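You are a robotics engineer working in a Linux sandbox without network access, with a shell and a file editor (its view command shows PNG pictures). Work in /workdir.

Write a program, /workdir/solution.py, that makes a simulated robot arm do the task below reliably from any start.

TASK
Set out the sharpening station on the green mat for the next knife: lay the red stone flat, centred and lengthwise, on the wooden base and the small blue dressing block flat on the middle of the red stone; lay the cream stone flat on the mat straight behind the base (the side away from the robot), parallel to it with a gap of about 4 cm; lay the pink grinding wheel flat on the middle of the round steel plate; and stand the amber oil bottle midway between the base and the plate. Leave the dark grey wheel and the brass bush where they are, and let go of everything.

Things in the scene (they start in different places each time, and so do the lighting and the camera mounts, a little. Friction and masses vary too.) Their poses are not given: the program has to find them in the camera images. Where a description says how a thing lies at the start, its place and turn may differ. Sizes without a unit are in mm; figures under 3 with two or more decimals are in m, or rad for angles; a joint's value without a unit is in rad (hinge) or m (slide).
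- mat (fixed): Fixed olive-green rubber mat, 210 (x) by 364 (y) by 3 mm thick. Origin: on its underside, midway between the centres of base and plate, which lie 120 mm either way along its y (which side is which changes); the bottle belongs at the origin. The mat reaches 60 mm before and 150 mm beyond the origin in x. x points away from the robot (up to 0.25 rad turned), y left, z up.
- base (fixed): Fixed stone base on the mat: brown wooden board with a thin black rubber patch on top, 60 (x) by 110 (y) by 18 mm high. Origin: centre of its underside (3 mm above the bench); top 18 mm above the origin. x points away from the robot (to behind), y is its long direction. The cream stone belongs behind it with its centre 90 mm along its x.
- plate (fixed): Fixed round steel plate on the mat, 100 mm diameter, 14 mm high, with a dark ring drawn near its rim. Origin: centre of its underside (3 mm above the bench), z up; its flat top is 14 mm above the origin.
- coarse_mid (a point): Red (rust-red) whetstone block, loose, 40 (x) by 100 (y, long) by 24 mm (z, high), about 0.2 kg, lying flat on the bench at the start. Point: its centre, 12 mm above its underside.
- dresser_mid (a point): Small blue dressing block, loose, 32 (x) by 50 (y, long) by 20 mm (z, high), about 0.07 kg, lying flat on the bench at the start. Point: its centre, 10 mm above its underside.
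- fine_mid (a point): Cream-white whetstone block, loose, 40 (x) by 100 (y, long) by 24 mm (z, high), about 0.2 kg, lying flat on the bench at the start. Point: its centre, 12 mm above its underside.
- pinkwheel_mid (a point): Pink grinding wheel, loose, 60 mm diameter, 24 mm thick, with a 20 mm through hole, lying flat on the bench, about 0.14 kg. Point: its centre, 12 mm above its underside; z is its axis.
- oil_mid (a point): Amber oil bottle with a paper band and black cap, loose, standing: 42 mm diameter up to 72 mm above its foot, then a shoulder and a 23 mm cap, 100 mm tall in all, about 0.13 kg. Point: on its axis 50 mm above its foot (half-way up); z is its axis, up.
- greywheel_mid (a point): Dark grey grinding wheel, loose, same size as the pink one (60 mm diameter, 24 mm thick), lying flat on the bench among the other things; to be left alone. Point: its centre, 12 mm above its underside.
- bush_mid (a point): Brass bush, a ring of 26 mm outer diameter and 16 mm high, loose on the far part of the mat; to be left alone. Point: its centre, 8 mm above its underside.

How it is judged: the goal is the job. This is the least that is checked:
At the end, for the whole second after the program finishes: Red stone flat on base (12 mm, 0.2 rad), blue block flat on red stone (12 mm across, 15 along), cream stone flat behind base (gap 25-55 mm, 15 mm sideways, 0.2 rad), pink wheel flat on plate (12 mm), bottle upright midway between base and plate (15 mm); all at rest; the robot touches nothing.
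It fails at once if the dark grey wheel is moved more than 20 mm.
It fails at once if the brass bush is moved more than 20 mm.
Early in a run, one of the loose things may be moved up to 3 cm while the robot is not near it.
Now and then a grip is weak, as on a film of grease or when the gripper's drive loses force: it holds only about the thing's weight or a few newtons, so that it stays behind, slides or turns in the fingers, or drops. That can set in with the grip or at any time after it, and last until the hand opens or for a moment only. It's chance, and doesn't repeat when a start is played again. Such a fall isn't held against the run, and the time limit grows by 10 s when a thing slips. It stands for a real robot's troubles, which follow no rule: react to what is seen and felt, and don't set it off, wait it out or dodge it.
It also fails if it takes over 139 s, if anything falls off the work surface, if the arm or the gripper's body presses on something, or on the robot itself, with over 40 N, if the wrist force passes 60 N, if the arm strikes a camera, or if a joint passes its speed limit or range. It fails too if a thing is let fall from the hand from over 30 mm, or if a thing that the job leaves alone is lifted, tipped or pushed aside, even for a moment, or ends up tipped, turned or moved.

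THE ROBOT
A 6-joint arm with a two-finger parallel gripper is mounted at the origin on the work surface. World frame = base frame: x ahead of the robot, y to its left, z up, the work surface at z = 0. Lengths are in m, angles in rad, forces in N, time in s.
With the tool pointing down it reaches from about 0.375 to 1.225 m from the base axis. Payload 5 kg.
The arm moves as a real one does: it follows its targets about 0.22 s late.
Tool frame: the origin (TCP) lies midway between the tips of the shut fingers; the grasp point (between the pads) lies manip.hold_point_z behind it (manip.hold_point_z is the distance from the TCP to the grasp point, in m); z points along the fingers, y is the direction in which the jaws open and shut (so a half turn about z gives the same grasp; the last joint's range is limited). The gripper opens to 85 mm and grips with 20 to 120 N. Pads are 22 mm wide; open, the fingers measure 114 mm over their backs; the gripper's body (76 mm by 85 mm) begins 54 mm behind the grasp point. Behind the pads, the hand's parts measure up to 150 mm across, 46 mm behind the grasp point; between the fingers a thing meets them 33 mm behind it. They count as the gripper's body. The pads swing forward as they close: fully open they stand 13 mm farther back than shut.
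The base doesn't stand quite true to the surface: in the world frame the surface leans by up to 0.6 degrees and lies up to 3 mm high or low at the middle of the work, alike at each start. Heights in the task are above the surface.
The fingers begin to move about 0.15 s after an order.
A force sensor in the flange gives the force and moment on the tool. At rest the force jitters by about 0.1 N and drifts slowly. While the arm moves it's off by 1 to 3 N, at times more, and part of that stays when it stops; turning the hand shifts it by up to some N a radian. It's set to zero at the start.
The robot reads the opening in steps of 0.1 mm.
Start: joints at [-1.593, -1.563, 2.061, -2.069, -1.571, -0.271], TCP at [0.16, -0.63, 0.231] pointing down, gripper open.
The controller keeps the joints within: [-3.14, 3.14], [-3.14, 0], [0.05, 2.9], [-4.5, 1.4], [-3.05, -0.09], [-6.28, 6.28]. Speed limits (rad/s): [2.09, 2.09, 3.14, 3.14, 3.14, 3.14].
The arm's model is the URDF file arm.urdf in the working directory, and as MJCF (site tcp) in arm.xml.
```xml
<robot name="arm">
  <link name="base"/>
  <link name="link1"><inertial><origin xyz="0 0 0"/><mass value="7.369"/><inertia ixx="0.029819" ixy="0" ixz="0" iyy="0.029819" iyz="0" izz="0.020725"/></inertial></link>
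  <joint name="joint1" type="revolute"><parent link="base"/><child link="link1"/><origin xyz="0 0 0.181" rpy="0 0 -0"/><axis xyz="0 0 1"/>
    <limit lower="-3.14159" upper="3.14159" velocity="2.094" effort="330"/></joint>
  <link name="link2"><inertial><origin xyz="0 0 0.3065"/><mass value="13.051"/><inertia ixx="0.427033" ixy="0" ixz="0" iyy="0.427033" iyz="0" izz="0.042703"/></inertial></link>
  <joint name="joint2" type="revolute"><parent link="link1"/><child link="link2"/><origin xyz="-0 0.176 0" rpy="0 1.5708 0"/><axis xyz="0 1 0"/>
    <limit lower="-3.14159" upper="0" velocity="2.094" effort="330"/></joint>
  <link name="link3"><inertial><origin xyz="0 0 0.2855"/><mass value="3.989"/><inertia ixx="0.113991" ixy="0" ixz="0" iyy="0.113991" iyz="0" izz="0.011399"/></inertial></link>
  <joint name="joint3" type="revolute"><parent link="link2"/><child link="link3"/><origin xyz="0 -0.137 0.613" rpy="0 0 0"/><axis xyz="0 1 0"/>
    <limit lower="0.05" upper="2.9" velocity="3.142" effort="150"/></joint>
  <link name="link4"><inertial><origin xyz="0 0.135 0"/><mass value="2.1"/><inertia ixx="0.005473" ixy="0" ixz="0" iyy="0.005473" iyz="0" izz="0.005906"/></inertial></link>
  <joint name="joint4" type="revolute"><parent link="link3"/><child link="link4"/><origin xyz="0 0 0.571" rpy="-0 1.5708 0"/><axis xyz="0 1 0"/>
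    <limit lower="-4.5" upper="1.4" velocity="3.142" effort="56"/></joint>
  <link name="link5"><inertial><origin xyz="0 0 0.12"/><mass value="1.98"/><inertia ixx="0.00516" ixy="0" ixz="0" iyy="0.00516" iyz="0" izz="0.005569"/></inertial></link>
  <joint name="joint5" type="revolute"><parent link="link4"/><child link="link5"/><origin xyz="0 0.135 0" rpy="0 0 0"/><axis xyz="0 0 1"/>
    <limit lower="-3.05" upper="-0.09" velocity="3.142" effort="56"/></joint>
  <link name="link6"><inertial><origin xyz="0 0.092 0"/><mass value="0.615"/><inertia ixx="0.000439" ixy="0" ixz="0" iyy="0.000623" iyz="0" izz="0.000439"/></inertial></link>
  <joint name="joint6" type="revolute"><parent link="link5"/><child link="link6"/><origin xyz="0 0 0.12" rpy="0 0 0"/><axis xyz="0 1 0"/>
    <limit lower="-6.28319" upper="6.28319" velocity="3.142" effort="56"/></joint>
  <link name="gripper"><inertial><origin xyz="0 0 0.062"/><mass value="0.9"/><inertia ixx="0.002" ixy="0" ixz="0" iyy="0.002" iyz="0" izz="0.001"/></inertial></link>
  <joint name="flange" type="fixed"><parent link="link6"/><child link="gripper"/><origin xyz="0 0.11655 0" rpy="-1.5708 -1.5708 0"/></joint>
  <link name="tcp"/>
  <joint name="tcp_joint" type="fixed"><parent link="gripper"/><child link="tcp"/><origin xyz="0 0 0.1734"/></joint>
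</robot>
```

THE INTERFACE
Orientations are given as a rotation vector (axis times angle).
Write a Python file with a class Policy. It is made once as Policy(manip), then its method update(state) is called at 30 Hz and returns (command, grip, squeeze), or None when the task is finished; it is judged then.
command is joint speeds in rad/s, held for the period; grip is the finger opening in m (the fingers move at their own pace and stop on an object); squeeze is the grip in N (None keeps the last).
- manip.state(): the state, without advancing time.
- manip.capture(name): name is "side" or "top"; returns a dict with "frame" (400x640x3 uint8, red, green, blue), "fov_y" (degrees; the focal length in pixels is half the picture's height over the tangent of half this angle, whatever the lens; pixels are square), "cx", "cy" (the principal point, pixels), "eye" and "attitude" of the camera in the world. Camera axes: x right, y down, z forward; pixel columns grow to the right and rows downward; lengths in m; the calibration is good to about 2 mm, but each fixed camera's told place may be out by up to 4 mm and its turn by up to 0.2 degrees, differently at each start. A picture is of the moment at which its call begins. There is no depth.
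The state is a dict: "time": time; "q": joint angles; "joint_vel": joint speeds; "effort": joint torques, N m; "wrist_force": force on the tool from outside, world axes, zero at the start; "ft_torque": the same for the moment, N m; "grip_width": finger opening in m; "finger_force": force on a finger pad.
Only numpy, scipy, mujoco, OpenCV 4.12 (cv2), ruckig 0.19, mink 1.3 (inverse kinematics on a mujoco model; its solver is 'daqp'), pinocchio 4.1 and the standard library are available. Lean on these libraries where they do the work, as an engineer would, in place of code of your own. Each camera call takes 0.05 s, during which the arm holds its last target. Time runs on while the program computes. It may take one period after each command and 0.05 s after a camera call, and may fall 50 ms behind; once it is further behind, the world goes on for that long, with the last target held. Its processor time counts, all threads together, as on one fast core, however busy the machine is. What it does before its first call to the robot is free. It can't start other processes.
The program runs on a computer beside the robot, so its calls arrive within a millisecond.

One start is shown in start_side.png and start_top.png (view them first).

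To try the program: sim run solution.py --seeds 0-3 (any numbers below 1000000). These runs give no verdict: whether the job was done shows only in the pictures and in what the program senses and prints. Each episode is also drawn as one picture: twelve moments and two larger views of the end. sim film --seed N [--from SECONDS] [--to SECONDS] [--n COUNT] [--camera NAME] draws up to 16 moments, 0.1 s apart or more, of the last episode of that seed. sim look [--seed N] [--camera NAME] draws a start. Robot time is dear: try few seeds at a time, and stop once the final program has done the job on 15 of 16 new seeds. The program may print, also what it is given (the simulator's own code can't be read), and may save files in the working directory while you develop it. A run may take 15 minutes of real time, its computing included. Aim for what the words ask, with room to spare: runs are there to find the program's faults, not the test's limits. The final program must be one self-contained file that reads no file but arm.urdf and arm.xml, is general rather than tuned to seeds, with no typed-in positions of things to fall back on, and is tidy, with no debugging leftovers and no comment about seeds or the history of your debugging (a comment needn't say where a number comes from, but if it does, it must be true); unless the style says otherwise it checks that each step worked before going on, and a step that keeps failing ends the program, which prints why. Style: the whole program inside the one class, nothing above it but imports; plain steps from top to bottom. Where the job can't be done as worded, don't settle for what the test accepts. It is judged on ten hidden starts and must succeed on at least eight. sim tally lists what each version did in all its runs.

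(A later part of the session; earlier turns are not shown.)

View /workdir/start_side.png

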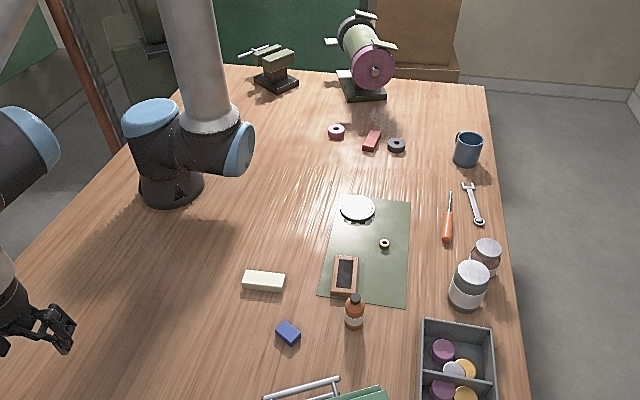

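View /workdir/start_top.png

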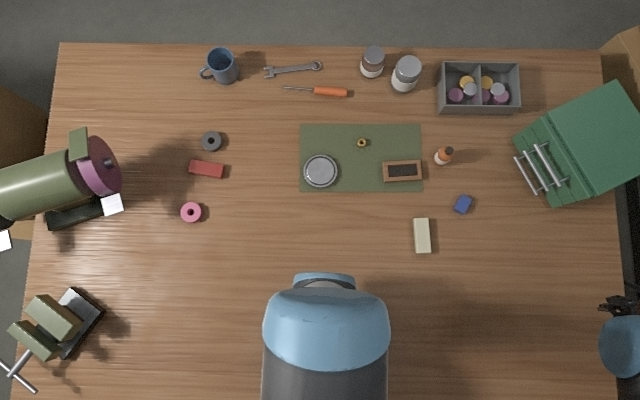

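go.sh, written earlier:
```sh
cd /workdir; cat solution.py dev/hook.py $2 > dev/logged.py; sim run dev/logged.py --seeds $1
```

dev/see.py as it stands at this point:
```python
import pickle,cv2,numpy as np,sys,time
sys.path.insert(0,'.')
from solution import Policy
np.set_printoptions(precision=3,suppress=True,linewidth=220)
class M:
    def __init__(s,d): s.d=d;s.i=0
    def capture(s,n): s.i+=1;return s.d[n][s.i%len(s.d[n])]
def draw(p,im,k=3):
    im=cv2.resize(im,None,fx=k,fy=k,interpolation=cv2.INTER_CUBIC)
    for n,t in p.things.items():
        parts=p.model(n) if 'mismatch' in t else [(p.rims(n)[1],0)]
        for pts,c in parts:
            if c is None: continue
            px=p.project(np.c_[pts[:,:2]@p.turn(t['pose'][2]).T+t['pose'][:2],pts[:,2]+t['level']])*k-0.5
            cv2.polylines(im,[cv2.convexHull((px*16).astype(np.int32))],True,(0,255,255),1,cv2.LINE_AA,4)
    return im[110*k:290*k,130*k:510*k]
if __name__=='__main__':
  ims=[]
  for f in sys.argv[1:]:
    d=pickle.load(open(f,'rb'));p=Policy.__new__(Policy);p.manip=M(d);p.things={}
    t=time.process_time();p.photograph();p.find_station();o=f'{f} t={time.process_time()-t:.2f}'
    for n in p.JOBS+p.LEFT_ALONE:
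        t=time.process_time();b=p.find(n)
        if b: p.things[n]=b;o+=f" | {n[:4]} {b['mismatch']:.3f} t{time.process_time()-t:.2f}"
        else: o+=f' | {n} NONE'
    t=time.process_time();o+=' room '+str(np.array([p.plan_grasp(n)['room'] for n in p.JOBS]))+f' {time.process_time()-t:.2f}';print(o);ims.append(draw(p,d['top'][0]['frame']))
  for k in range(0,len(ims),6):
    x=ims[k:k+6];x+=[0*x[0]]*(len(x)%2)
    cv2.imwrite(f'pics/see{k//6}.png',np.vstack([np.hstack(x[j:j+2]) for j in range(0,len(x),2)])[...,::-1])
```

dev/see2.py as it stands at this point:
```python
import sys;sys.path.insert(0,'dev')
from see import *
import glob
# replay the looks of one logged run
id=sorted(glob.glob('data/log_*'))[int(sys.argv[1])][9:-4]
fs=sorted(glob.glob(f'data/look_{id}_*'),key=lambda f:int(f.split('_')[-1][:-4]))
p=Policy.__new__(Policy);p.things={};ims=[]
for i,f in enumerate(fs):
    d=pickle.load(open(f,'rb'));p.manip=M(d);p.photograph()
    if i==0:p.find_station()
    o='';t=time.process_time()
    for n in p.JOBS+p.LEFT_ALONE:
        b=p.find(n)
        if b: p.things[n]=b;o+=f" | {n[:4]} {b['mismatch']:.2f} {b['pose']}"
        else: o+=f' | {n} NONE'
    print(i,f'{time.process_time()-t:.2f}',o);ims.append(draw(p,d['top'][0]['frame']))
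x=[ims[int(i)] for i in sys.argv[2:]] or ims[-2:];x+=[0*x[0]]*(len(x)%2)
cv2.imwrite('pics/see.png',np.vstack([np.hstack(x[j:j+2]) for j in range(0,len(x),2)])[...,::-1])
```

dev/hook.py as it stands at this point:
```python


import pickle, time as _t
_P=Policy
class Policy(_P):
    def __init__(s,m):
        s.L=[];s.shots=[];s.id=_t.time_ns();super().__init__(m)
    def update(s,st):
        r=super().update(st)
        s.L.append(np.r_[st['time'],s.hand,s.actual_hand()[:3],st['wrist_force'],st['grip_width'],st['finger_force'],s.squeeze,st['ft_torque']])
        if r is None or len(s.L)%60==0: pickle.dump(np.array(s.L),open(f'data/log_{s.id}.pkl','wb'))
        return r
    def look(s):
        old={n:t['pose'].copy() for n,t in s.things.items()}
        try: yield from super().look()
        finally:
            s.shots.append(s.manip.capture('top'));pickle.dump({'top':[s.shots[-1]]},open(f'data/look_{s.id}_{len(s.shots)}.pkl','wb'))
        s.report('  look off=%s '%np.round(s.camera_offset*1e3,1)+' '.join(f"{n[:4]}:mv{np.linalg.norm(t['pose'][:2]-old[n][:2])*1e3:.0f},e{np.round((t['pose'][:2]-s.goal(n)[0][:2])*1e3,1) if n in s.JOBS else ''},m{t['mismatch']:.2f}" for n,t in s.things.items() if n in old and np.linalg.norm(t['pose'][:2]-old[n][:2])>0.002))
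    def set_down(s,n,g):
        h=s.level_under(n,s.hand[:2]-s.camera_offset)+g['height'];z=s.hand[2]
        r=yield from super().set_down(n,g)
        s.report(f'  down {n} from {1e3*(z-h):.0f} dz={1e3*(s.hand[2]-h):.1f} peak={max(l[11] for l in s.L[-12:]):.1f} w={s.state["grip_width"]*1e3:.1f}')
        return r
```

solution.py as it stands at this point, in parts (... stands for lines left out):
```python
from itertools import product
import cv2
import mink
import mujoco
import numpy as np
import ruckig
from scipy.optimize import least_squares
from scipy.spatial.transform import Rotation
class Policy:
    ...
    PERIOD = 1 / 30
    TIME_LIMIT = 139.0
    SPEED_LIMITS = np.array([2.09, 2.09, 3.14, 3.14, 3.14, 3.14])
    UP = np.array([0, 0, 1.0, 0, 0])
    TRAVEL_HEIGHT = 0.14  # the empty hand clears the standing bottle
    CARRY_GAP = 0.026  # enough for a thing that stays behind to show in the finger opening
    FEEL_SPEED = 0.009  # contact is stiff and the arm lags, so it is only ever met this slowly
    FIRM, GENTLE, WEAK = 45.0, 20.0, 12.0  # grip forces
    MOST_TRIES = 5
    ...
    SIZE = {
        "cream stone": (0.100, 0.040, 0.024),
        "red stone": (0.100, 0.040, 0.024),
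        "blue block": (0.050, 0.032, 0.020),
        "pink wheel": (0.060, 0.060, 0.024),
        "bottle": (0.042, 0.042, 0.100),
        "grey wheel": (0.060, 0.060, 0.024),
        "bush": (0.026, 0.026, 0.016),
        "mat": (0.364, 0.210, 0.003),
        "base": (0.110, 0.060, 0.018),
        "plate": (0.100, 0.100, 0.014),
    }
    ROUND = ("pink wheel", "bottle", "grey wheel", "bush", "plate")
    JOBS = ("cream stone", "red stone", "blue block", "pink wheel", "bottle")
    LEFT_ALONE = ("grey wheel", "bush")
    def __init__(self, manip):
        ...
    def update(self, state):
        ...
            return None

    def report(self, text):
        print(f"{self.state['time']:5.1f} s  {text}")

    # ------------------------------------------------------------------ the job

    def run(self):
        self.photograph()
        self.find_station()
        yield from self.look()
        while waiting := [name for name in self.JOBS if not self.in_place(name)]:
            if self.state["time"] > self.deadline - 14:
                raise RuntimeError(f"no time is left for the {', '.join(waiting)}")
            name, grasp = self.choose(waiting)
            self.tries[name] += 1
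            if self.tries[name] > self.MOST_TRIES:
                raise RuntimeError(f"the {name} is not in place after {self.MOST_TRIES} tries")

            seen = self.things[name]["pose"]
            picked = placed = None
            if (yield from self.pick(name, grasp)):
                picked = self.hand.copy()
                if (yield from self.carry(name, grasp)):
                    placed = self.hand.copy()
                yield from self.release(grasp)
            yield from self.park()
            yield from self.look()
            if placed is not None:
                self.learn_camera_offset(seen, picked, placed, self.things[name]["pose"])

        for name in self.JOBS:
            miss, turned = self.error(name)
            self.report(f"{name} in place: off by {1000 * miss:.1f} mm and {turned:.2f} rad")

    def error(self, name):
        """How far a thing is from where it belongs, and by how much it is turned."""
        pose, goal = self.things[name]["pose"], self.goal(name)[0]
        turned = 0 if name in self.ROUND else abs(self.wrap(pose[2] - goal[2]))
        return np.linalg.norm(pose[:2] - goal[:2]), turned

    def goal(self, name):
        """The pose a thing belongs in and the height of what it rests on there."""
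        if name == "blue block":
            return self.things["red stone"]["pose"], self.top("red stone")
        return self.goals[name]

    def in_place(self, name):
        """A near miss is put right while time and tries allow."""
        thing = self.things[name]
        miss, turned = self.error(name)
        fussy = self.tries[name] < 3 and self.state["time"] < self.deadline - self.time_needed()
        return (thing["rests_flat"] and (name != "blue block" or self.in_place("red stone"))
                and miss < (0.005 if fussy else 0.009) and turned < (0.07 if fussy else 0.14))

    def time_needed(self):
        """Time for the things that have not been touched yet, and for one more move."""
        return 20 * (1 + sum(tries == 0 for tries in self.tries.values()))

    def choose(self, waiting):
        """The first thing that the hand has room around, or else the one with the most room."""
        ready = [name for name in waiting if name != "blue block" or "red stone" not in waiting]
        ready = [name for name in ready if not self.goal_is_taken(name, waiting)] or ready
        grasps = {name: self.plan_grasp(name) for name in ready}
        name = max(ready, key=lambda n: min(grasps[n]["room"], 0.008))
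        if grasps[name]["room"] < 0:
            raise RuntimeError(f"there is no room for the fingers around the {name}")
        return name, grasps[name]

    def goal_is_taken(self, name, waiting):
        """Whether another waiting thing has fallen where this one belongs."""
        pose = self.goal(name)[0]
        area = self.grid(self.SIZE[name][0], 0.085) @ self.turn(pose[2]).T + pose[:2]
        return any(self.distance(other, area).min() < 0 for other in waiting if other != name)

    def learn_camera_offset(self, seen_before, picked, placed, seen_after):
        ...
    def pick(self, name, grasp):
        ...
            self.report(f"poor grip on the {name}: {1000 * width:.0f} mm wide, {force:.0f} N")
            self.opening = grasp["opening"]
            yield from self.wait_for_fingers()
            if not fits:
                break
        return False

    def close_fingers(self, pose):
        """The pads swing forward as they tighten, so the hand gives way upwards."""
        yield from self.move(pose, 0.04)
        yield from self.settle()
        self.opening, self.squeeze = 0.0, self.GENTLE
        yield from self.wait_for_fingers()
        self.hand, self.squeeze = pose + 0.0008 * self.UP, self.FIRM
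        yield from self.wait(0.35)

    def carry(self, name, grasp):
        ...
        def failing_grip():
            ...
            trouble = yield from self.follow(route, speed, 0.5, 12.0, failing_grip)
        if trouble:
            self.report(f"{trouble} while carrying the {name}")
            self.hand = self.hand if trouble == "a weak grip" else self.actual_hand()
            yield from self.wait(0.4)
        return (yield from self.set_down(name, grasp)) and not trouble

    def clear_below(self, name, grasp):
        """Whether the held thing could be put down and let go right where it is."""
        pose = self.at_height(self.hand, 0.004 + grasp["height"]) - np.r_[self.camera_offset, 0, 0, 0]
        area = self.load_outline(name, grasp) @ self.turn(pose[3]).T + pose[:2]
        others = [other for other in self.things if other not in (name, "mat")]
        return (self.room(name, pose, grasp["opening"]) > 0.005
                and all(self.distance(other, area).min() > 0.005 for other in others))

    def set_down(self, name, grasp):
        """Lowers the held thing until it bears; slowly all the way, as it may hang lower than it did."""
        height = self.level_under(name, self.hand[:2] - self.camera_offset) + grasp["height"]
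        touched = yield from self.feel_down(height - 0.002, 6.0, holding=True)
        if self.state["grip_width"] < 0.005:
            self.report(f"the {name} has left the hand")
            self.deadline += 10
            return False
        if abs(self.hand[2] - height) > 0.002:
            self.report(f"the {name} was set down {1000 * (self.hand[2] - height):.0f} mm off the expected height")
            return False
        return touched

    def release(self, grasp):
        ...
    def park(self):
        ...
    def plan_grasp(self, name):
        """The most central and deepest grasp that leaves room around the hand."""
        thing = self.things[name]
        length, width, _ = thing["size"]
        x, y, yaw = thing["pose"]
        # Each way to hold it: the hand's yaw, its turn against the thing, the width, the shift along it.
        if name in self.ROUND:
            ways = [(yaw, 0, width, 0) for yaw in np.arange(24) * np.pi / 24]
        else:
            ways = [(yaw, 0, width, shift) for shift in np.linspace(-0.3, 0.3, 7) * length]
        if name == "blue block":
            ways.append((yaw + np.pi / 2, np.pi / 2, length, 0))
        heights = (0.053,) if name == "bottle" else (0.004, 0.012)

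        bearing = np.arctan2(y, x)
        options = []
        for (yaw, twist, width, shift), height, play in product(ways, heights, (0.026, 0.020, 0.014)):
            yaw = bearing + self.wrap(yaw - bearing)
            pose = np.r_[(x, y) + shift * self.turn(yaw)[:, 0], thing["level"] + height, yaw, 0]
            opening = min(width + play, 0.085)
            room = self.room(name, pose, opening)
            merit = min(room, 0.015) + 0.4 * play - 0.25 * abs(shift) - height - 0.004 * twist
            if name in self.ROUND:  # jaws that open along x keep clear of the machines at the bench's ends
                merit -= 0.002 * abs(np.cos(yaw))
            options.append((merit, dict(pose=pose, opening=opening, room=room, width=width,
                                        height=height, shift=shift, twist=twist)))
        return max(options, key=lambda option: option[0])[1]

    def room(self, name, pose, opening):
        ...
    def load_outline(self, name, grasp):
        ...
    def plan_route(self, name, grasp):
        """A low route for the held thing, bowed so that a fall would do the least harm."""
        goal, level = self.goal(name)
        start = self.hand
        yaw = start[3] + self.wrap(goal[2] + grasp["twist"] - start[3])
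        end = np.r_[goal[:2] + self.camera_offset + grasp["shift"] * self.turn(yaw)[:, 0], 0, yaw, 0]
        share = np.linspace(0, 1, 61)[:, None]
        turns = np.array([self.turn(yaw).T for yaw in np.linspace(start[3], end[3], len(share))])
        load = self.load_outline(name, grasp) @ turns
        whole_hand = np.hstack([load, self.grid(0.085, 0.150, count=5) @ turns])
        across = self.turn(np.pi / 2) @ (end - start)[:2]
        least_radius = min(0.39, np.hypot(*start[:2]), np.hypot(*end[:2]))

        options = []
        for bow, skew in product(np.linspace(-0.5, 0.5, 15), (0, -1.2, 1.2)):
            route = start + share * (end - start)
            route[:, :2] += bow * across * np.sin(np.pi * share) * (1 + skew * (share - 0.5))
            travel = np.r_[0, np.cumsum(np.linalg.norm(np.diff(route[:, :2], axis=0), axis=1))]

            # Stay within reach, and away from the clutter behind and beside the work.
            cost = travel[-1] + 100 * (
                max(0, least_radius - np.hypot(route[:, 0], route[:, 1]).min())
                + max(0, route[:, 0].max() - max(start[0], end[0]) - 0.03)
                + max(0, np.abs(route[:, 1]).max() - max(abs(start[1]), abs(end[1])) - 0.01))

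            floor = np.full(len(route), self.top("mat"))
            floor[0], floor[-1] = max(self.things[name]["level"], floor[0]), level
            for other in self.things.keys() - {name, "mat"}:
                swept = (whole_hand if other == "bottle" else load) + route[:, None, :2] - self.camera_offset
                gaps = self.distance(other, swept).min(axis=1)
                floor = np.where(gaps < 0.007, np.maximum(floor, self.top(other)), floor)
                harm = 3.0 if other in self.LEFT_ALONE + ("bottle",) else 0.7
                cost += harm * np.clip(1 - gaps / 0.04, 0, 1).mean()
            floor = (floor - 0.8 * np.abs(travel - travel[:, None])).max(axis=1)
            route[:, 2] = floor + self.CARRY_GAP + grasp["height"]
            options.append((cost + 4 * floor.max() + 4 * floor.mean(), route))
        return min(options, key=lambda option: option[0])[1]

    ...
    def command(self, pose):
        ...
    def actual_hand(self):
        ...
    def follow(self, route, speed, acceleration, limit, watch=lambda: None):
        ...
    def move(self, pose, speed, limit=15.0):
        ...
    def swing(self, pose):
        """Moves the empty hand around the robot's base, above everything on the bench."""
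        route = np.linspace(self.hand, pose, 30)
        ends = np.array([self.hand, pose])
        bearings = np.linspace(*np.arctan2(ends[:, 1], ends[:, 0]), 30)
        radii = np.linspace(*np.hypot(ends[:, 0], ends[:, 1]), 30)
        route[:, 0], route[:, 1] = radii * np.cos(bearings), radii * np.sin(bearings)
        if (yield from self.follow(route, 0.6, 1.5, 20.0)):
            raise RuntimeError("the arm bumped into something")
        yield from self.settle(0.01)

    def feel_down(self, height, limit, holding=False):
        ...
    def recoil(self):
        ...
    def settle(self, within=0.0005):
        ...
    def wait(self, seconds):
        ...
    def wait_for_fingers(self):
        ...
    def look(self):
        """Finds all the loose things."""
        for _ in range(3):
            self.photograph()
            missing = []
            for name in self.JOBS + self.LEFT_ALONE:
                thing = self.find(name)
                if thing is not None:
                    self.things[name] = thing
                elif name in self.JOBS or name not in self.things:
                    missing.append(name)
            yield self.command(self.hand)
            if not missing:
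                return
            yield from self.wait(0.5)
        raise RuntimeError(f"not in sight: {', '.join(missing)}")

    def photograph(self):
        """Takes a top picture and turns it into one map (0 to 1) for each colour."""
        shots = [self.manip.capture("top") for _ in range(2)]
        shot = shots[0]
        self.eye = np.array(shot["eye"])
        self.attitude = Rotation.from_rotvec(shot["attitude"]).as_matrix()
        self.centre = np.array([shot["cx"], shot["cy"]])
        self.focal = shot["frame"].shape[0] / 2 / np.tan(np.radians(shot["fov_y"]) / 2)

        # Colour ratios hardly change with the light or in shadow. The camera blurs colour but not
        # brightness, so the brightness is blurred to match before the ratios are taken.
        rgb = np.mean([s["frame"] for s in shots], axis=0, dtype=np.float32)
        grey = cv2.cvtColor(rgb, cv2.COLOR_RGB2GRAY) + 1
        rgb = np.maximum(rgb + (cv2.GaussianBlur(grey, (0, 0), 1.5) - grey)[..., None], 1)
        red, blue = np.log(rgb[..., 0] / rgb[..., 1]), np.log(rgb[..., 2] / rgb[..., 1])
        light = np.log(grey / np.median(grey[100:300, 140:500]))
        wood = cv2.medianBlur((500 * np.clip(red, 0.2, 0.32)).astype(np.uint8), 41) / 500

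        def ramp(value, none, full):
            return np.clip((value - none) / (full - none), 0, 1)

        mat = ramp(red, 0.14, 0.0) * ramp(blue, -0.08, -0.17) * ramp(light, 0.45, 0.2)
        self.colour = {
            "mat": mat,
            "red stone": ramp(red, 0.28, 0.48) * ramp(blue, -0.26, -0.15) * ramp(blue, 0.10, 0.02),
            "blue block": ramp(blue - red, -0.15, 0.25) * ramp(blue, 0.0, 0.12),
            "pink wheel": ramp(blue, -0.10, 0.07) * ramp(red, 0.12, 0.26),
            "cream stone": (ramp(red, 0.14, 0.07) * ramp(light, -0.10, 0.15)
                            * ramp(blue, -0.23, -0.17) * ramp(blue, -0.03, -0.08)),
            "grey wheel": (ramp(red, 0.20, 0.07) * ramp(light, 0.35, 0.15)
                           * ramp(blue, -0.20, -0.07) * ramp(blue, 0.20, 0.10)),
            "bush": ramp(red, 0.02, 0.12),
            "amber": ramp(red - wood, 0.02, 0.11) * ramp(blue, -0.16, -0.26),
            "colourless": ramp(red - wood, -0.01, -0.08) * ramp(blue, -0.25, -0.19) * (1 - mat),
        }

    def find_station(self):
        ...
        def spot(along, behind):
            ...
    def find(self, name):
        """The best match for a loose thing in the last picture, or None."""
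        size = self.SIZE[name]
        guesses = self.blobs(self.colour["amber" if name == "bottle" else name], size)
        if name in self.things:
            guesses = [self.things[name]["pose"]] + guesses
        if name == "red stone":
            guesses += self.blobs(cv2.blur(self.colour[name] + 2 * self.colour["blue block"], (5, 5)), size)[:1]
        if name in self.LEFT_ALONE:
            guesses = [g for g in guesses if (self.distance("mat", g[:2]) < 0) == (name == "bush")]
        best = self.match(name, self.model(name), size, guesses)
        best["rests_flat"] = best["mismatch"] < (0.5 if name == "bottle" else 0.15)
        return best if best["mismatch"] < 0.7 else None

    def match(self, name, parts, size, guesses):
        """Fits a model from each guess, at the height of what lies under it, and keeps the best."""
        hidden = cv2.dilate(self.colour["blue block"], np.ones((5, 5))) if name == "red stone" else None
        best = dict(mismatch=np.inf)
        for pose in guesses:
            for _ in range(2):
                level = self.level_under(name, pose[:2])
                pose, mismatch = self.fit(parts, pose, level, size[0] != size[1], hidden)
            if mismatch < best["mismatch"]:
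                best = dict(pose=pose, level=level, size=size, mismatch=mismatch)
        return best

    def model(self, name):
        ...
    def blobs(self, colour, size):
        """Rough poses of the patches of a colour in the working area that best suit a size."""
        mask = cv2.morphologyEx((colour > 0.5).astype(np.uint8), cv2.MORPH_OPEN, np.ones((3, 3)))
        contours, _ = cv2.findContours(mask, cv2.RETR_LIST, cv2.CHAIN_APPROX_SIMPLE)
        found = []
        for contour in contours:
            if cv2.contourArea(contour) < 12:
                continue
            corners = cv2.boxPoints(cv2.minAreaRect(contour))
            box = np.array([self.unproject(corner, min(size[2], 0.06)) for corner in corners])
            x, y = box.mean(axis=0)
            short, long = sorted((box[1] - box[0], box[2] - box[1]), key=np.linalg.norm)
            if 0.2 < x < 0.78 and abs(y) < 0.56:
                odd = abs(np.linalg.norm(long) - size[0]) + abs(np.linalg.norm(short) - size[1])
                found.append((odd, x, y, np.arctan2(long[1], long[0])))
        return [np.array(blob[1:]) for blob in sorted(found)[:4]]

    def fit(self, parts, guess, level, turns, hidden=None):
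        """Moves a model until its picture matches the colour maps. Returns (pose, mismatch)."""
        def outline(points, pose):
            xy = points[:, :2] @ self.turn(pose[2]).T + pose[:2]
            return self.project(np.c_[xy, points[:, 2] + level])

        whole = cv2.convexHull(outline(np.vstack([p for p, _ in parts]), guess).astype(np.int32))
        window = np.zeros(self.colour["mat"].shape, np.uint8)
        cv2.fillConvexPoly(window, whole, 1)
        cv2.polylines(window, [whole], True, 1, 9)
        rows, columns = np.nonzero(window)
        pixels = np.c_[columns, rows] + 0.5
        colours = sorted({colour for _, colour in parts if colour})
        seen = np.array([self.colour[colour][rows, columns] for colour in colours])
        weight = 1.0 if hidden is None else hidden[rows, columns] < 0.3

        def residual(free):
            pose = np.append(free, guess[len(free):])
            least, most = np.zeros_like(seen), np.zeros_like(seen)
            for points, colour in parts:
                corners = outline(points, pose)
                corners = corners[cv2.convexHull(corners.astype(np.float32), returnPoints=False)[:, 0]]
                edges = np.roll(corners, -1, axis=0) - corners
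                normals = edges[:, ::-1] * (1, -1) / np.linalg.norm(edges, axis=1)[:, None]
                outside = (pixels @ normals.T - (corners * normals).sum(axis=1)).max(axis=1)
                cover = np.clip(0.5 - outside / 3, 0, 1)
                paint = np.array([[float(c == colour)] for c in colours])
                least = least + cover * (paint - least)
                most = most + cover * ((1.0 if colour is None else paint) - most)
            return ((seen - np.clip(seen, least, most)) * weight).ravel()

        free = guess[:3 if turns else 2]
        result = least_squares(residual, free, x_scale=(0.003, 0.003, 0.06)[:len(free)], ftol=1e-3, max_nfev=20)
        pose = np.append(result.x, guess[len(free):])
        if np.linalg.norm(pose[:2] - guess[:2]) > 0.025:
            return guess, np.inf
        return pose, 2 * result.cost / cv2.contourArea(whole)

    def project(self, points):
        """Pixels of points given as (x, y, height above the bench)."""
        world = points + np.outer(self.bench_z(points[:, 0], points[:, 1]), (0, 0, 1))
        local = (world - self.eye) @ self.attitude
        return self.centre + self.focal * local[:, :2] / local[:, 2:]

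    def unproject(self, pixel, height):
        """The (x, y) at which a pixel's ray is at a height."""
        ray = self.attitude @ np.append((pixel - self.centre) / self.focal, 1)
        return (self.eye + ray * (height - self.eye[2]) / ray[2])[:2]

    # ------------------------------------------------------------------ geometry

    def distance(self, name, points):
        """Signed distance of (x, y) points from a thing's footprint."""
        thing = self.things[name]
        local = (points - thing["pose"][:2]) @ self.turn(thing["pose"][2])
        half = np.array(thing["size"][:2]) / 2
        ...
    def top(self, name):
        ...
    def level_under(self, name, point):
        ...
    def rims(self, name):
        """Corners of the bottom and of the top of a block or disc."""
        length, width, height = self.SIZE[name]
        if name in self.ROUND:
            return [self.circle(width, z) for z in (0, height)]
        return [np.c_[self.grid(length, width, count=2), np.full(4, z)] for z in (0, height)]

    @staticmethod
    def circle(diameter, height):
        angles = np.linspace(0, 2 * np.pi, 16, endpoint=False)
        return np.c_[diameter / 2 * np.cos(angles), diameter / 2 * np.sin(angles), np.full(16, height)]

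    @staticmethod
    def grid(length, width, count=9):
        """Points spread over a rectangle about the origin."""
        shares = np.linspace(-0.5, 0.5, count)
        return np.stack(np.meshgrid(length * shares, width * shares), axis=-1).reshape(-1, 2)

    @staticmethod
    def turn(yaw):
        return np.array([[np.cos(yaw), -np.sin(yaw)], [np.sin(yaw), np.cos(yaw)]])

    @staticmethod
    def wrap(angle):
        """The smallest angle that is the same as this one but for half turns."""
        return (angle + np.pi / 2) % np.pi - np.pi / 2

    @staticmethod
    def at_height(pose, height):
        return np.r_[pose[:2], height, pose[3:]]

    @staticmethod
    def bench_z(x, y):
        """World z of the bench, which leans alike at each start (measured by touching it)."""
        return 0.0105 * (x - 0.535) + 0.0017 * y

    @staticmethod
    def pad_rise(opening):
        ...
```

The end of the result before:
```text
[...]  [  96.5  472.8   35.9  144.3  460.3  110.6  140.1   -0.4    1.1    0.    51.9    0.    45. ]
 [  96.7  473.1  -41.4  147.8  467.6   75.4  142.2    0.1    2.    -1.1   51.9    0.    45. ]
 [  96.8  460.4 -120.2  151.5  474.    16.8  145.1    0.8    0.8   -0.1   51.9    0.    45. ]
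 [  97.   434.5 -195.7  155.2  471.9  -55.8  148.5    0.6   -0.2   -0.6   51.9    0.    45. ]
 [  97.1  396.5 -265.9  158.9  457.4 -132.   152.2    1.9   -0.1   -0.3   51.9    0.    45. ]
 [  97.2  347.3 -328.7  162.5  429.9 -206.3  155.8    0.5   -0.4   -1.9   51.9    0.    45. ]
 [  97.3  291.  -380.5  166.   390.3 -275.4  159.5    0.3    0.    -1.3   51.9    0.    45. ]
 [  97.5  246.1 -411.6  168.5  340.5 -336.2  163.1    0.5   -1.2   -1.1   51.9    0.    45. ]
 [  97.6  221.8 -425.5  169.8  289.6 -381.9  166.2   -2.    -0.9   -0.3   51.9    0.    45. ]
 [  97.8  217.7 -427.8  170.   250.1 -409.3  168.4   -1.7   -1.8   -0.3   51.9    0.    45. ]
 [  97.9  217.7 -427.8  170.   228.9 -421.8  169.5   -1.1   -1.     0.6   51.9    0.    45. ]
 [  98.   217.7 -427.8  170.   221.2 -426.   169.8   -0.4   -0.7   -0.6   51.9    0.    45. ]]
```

```bash
cd /workdir; python - <<'E'
s=open('solution.py').read()
def rep(a,b):
    global s
    assert s.count(a)==1,a
    s=s.replace(a,b)
def between(a,b,new):
    global s
    i=s.index(a);j=s.index(b,i);s=s[:i]+new+s[j:]
between("    def run(self):","    def error(",'''    def run(self):
        self.photograph()
        self.find_station()
        yield from self.look()

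        while waiting := self.jobs_left():
            if self.time_left() < 14:
                raise RuntimeError(f"no time is left for: {', '.join(waiting)}")
            name = self.choose(waiting)
            self.tries[name] += 1
            if self.tries[name] > self.MOST_TRIES:
                raise RuntimeError(f"the {name} is not in place after {self.MOST_TRIES} tries")

            seen, moved = self.things[name]["pose"], None
            if self.things[name]["fallen"]:
                yield from self.stand_bottle_up()
            else:
                moved = yield from self.put_in_place(name)
            yield from self.park()
            yield from self.look()
            if moved:
                self.learn_camera_offset(seen, *moved, self.things[name]["pose"])

        for name in self.JOBS:
            miss, turned = self.error(name)
            self.report(f"{name} in place: off by {1000 * miss:.1f} mm and {turned:.2f} rad")

    def jobs_left(self):
        """The things that are out of place and then, if there is time to spare, the near misses."""
        waiting = [name for name in self.JOBS if not self.in_place(name, 0.009, 0.14)]
        if self.time_left() - 17 * len(waiting) > 40:
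            waiting += [name for name in self.JOBS
                        if name not in waiting and self.tries[name] < 3 and not self.in_place(name, 0.005, 0.07)]
        return waiting

    def time_left(self):
        return self.deadline - self.state["time"]

    def in_place(self, name, most_miss, most_turned):
        miss, turned = self.error(name)
        return self.things[name]["rests_well"] and miss < most_miss and turned < most_turned

''')
between('''    def in_place(self, name):''',"    def goal_is_taken(",'''    def choose(self, waiting):
        """The first thing that the hand has room around, or else the one with the most room."""
        ready = [name for name in waiting if name != "blue block" or "red stone" not in waiting]
        ready = [name for name in ready if not self.goal_is_taken(name, waiting)] or ready
        return max(ready, key=lambda name: min(self.plan_grasp(name)["room"], 0.008))

''')
rep('''if other != name)

    def learn''','''
                   if other != name and self.error(other)[0] > 0.015)

    def learn''')
s=s.replace("for other in waiting \n","for other in waiting\n")
between("    def pick(","    def close_fingers(",'''    def put_in_place(self, name):
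        """One try at a thing. If it goes smoothly, returns the hand poses that took it and left it."""
        grasp = self.plan_grasp(name)
        yield from self.hover(name, grasp)
        smooth = not self.follow_moved_things(name)
        if not smooth:
            grasp = self.plan_grasp(name)
            yield from self.hover(name, grasp)
        if not (yield from self.reach_down(name, grasp)):
            return None

        for _ in range(3):
            picked = self.hand.copy()
            yield from self.close_fingers()
            self.held_width = width = self.state["grip_width"]
            if abs(width - grasp["width"]) > 0.005:
                self.report(f"the grip on the {name} is {1000 * width:.0f} mm wide, which is wrong")
                yield from self.open_fingers(grasp["opening"])
                if name not in self.ROUND and abs(width - self.SIZE[name][2]) < 0.003:
                    yield from self.tip_over(name, grasp)
                return None
            if self.state["finger_force"] < self.WEAK:
                self.report(f"the grip on the {name} is weak")
                outcome = "grip again"
            else:
                outcome = yield from self.carry(name, grasp)
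            placed = self.hand.copy()
            yield from self.open_fingers(min(grasp["opening"], width + 0.021))
            if outcome != "grip again":
                return (picked, placed) if smooth and outcome == "placed" else None
            smooth = False
            yield from self.open_fingers(grasp["opening"])
            yield from self.feel_down(self.grasp_height_here(name, grasp), 4.0)
        return None

    def hover(self, name, grasp):
        if grasp["room"] < 0:
            raise RuntimeError(f"there is no room for the fingers around the {name}")
        self.opening = grasp["opening"]
        pose = grasp["pose"] + np.r_[self.camera_offset, 0, 0, 0]
        yield from self.swing(self.at_height(pose, self.TRAVEL_HEIGHT))

    def reach_down(self, name, grasp):
        """Lowers the open fingers around a thing, feeling the way where they could land on it."""
        depth = grasp["pose"][2]
        brink = min(self.top(name), depth + 0.035) - self.pad_rise(self.opening)
        if self.tries[name] == 1:
            first, last = brink + 0.003, max(brink - 0.005, depth)
        else:  # after a fall it may lie askew, or on its edge
            first, last = brink + 0.018, depth
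        bumped = yield from self.move(self.at_height(self.hand, first), 0.25)
        bumped = bumped or (yield from self.feel_down(last, 4.0))
        bumped = bumped or (yield from self.move(self.at_height(self.hand, depth), 0.04, limit=6.0))
        if bumped:
            self.report(f"the fingers met something on the way to the {name}")
        return not bumped

''')
between("    def close_fingers(","    def clear_below(",'''    def close_fingers(self):
        """The pads swing forward as they tighten, so the hand gives way upwards."""
        yield from self.settle()
        self.opening, self.squeeze = 0.0, self.GENTLE
        yield from self.wait_for_fingers()
        self.hand, self.squeeze = self.hand + 0.0008 * self.UP, self.FIRM
        yield from self.wait(0.3)

    def open_fingers(self, opening):
        self.opening = min(max(opening, self.state["grip_width"] + 0.014), 0.085)
        yield from self.wait_for_fingers()

    def carry(self, name, grasp):
        """Takes the held thing to its place and sets it down.

        Returns "placed", "grip again" (it was set down short of its place) or "look again".
        """
        def failing_grip():
            if abs(self.state["grip_width"] - self.held_width) > 0.0025:
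                return "a slip"
            if self.state["finger_force"] < self.WEAK and self.clear_below(name, grasp):
                return "a weak grip"
            return None

        route = self.plan_route(name, grasp)
        trouble = yield from self.follow([self.hand, route[0]], 0.12, 1.0, np.inf, failing_grip)
        if not trouble:
            yield from self.settle(0.003)
            speed = 0.14 if name == "bottle" else 0.22
            trouble = yield from self.follow(route, speed, 0.5, 12.0, failing_grip)
        if trouble:
            self.report(f"{trouble} while carrying the {name}")
            yield from self.wait(0.3)

        # The thing may hang lower than it did, so the whole last stretch is felt.
        height = self.grasp_height_here(name, grasp)
        if self.hand[2] > height + self.CARRY_GAP + 0.002 and trouble in (None, "a weak grip"):
            yield from self.move(self.at_height(self.hand, height + self.CARRY_GAP), 0.08, limit=8.0)
        yield from self.feel_down(height - 0.002, 6.0, holding=True)

        if self.state["grip_width"] < 0.005:
            self.report(f"the {name} has slipped from the hand")
            self.deadline += 10
            return "look again"
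        slid = self.hand[2] - height
        if slid > 0.002:
            self.report(f"the {name} touched down {1000 * slid:.0f} mm early")
        if trouble == "a weak grip" and slid < 0.008:
            return "grip again"
        return "look again" if trouble or slid > 0.002 else "placed"

    def grasp_height_here(self, name, grasp):
        return self.level_under(name, self.hand[:2] - self.camera_offset) + grasp["height"]

''')
between("    def set_down(","    def park(",'''    def tip_over(self, name, grasp):
        """Lays flat a block that stands on its edge between the open fingers, with a push at its top."""
        _, height, thickness = self.SIZE[name]
        across = self.turn(self.hand[3])[:, 1]
        here = self.hand[:2] - self.camera_offset
        side = max((1, -1), key=lambda s: self.room(name, np.r_[here + 0.04 * s * across, self.hand[2:]], 0.085))
        yield from self.open_fingers(0.085)
        tips = self.things[name]["level"] + height - 0.006
        yield from self.move(self.at_height(self.hand, tips - self.pad_rise(0.085)), 0.1)
        push = (0.085 - thickness) / 2 + 0.6 * height
        yield from self.move(self.hand + np.r_[side * push * across, 0, 0, 0], 0.04, limit=10.0)
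        yield from self.wait(0.4)

    def stand_bottle_up(self):
        """Takes the lying bottle with the hand leaning over its cap, turns it upright and stands it."""
        grasp = self.plan_grasp("bottle")
        lean = 0.6
        yield from self.hover("bottle", grasp)
        yield from self.move(np.r_[self.hand[:4], lean], 0.2)
        yield from self.move(self.at_height(self.hand, self.top("bottle") + 0.006), 0.2)
        if (yield from self.feel_down(grasp["pose"][2], 4.0)):
            self.report("the fingers met something on the way to the lying bottle")
        else:
            yield from self.close_fingers()
            self.held_width = self.state["grip_width"]
            if abs(self.held_width - grasp["width"]) < 0.005 and self.state["finger_force"] > self.WEAK:
                yield from self.turn_bottle_upright(grasp, lean - np.pi / 2)
            else:
                self.report("the grip on the lying bottle is poor")
            yield from self.open_fingers(grasp["opening"])

        # Back off along the fingers, and straighten the hand above everything.
        back = np.r_[np.sin(self.hand[4]) * self.turn(self.hand[3])[:, 0], np.cos(self.hand[4]), 0, 0]
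        yield from self.move(self.hand + 0.05 * back, 0.1, limit=np.inf)
        yield from self.move(self.at_height(self.hand, max(self.hand[2], self.TRAVEL_HEIGHT)), 0.2)
        yield from self.move(np.r_[self.hand[:4], 0], 0.2)

    def turn_bottle_upright(self, grasp, lean):
        """The hand ends up leaning away from the robot, where the wrist has room."""
        goal, level = self.goal("bottle")
        yaw = goal[2] + np.pi / 2
        yaw += 2 * np.pi * np.round((self.hand[3] - yaw) / (2 * np.pi))
        off_axis = self.SIZE["bottle"][1] / 2 - grasp["height"] - 0.0008
        spot = goal[:2] + self.camera_offset + off_axis * self.turn(yaw)[:, 0]
        height = level + self.SIZE["bottle"][2] / 2 + grasp["shift"]
        for pose in (self.at_height(self.hand, self.TRAVEL_HEIGHT),
                     np.r_[self.hand[:2], self.TRAVEL_HEIGHT, self.hand[3], 0],
                     np.r_[spot, self.TRAVEL_HEIGHT, yaw, 0],
                     np.r_[spot, self.TRAVEL_HEIGHT, yaw, lean],
                     np.r_[spot, height + 0.016, yaw, lean]):
            yield from self.move(pose, 0.2, limit=np.inf)
        yield from self.feel_down(height - 0.012, 6.0, holding=True)

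''')
rep('''        if name in self.ROUND:
            ways = [(yaw, 0, width, 0) for yaw in np.arange(24) * np.pi / 24]
        else:''','''        if thing["fallen"]:
            pose = np.r_[(x, y) + 0.002 * self.turn(yaw)[:, 0], thing["level"] + 0.011, yaw, 0]
            return dict(pose=pose, opening=0.068, room=self.room(name, pose, 0.068), width=width,
                        height=0.011, shift=0.002)
        if name in self.ROUND:
            ways = [(yaw, 0, width, 0) for yaw in np.arange(24) * np.pi / 24]
        else:''')
rep('''        # Each way to hold it: the hand's yaw, its turn against the thing, the width, the shift along it.
''','')
rep('''        if name in self.ROUND:
            ways =''','''
        # Each way to hold it: the hand's yaw, its twist against the thing, the width, the shift along it.
        if name in self.ROUND:
            ways =''')
rep('''max(self.things[name]["level"], floor[0]), level''','''max(start[2] - grasp["height"], floor[0]), level''')
rep("self.follow(route, 0.6, 1.5, 20.0)","self.follow(route, 0.7, 1.8, 20.0)")
rep('''            self.photograph()
            missing = []''','''            self.side_view = self.manip.capture("side")
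            self.photograph()
            missing = []''')
between("    def photograph(","        # Colour ratios",'''    def follow_moved_things(self, name):
        """Checks in the side view whether a thing or its neighbours have been moved since the last
        look, and updates them. Returns whether any has."""
        before, now = self.side_view["frame"], self.manip.capture("side")["frame"]
        camera, reach = self.camera(self.side_view), 20
        moved = False
        for other in self.JOBS:
            thing = self.things[other]
            if self.tries[other] > (other == name) or self.distance(name, thing["pose"][:2]) > 0.15:
                continue
            corners = np.vstack([points for points, _ in self.model(other)])
            outline = cv2.convexHull(self.project(camera, corners, thing["pose"], thing["level"]).astype(np.int32))
            left, upper, wide, high = np.add(cv2.boundingRect(outline), (-2, -2, 4, 4))
            if min(left, upper, now.shape[1] - left - wide, now.shape[0] - upper - high) < reach:
                continue
            mask = np.zeros(now.shape, np.uint8)
            cv2.fillConvexPoly(mask, outline, (1, 1, 1))
            cv2.polylines(mask, [outline], True, (1, 1, 1), 4)
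            patch = np.s_[upper:upper + high, left:left + wide]
            around = np.s_[upper - reach:upper + high + reach, left - reach:left + wide + reach]
            scores = cv2.matchTemplate(now[around], before[patch], cv2.TM_CCOEFF_NORMED, mask=mask[patch])
            _, best, _, peak = cv2.minMaxLoc(cv2.resize(scores, None, fx=3, fy=3, interpolation=cv2.INTER_CUBIC))
            step = (np.array(peak) - 1) / 3 - reach
            middle, height = np.array([left + wide / 2, upper + high / 2]), thing["level"] + thing["size"][2] / 2
            shift = self.unproject(camera, middle + step, height) - self.unproject(camera, middle, height)
            if best > max(0.6, scores[reach, reach] + 0.1) and 0.006 < np.linalg.norm(shift) < 0.04:
                self.report(f"the {other} has been moved by {1000 * np.linalg.norm(shift):.0f} mm")
                thing["pose"] = thing["pose"] + np.append(shift, 0)
                moved = True
        return moved

    def photograph(self):
        """Takes a top picture and turns it into one map (0 to 1) for each colour."""
        shots = [self.manip.capture("top") for _ in range(2)]
        self.top_camera = self.camera(shots[0])

''')
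between("    def project(","    # ------------------------------------------------------------------ geometry",'''    @staticmethod
    def camera(shot):
        focal = shot["frame"].shape[0] / 2 / np.tan(np.radians(shot["fov_y"]) / 2)
        attitude = Rotation.from_rotvec(shot["attitude"]).as_matrix()
        return np.array(shot["eye"]), attitude, focal, np.array([shot["cx"], shot["cy"]])

    def project(self, camera, points, pose, level):
        """Pixels of a model's points when it rests at a pose on a level."""
        eye, attitude, focal, centre = camera
        xy = points[:, :2] @ self.turn(pose[2]).T + pose[:2]
        local = (np.c_[xy, points[:, 2] + level + self.bench_z(*pose[:2])] - eye) @ attitude
        return centre + focal * local[:, :2] / local[:, 2:]

    @staticmethod
    def unproject(camera, pixel, height):
        """The (x, y) at which a pixel's ray is at a height."""
        eye, attitude, focal, centre = camera
        ray = attitude @ np.append((pixel - centre) / focal, 1)
        return (eye + ray * (height - eye[2]) / ray[2])[:2]

''')
rep('''        def outline(points, pose):
            xy = points[:, :2] @ self.turn(pose[2]).T + pose[:2]
            return self.project(np.c_[xy, points[:, 2] + level])
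''','''        def outline(points, pose):
            return self.project(self.top_camera, points, pose, level)
''')
rep("self.unproject(corner, min","self.unproject(self.top_camera, corner, min")
rep('''        best["rests_flat"] = best["mismatch"] < (0.5 if name == "bottle" else 0.15)
''','''        best.update(fallen=False, rests_well=best["mismatch"] < (0.7 if name == "bottle" else 0.15))
        if name == "bottle" and best["mismatch"] > 0.45 and self.tries[name]:
            lying = self.find_lying_bottle(guesses)
            best = min(best, lying, key=lambda match: match["mismatch"])
''')
rep('''    def match(''','''    def find_lying_bottle(self, amber_patches):
        """The bottle on its side; its yaw points from its foot to its cap."""
        _, width, height = self.SIZE["bottle"]
        parts = [(points[:, ::-1] + (-height / 2, 0, width / 2), colour) for points, colour in self.model("bottle")]
        guesses = []
        for patch, yaw in product(amber_patches, np.arange(8) * np.pi / 4):
            pose = np.append(patch[:2] - 0.016 * self.turn(yaw)[:, 0], yaw)
            guesses.append((self.fit(parts, pose, 0.0, True, steps=1)[1], pose))
        guesses = [pose for _, pose in sorted(guesses, key=lambda guess: guess[0])[:4]]
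        return dict(self.match("bottle", parts, (height, width, width), guesses), fallen=True, rests_well=False)

    def match(''')
rep("turns, hidden=None):","turns, hidden=None, steps=20):")
rep("ftol=1e-3, max_nfev=20)","ftol=1e-3, max_nfev=steps)")
open('solution.py','w').write(s)
h=open('dev/hook.py').read()
h=h[:h.index("    def set_down")]
open('dev/hook.py','w').write(h)
h=open('dev/see.py').read()
h=h.replace("p.project(np.c_[pts[:,:2]@p.turn(t['pose'][2]).T+t['pose'][:2],pts[:,2]+t['level']])","p.project(p.top_camera,pts[:,::-1]+(-.05,0,.021) if t.get('fallen') else pts,t['pose'],t['level'])").replace("p.things={}","p.things={};p.tries=dict.fromkeys(p.JOBS,1)")
open('dev/see.py','w').write(h)
h=open('dev/see2.py').read().replace("p.things={}","p.things={};p.tries=dict.fromkeys(p.JOBS,1)")
open('dev/see2.py','w').write(h)
E
sed -i 's/s.id=_t.time_ns()/s.id=_t.time_ns()/' dev/hook.py
bash dev/go.sh 5; bash dev/go.sh 8
```

```text
seed 5: ran (82.37 s, 2.75 s of it while the program computed)
  peaks (forces smoothed over 0.04 s; joint_speed as a share of its limit): {'wrist_N': 16.58, 'joint_speed': 0.69}
  printed:
      1.6 s    look off=[0. 0.] 
     17.1 s    look off=[0. 0.] crea:mv415,e[-1.  -0.5],m0.04
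     32.3 s    look off=[ 0.8 -0.1] red :mv468,e[-2.2 -2.4],m0.00
     44.1 s  the blue block touched down 4 mm early
     48.9 s    look off=[1.8 0. ] blue:mv183,e[0.4 0.3],m0.01
     62.8 s    look off=[1.8 0. ] pink:mv266,e[-1.3 -1.1],m0.00
     81.0 s    look off=[2.2 0.1] bott:mv260,e[ 0.1 -1.6],m0.36
     81.0 s  cream stone in place: off by 1.3 mm and 0.03 rad
     81.0 s  red stone in place: off by 3.6 mm and 0.00 rad
     81.0 s  blue block in place: off by 0.4 mm and 0.02 rad
     81.0 s  pink wheel in place: off by 1.7 mm and 0.00 rad
     81.0 s  bottle in place: off by 1.6 mm and 0.00 rad
seed 5 drawn, picture: /workdir/pics/film_28_5.png
1 run
seed 8: ran (104.93 s, 2.7 s of it while the program computed)
  peaks (forces smoothed over 0.04 s; joint_speed as a share of its limit): {'wrist_N': 17.69, 'joint_speed': 0.68}
  printed:
      1.3 s    look off=[0. 0.] 
      4.4 s  the red stone has been moved by 17 mm
     19.2 s    look off=[0. 0.] red :mv272,e[-1.8 -2.8],m0.00
     34.5 s    look off=[0. 0.] blue:mv442,e[ 0.1 -6.9],m0.01
     41.0 s  the grip on the pink wheel is weak
     54.9 s    look off=[1.  6.3] pink:mv526,e[ 0.4 -0.6],m0.00
     70.0 s    look off=[1.  6.3] bott:mv309,e[1.6 1.9],m0.30
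     86.3 s    look off=[0.2 7. ] crea:mv384,e[-0.8 -1. ],m0.01
    103.6 s    look off=[0.5 7.2] blue:mv7,e[ 0.9 -0. ],m0.01
    103.6 s  cream stone in place: off by 1.3 mm and 0.01 rad
    103.6 s  red stone in place: off by 3.2 mm and 0.00 rad
    103.6 s  blue block in place: off by 0.9 mm and 0.03 rad
    103.6 s  pink wheel in place: off by 0.5 mm and 0.00 rad
    103.6 s  bottle in place: off by 2.4 mm and 0.00 rad
seed 8 drawn, picture: /workdir/pics/film_29_8.png
1 run
```

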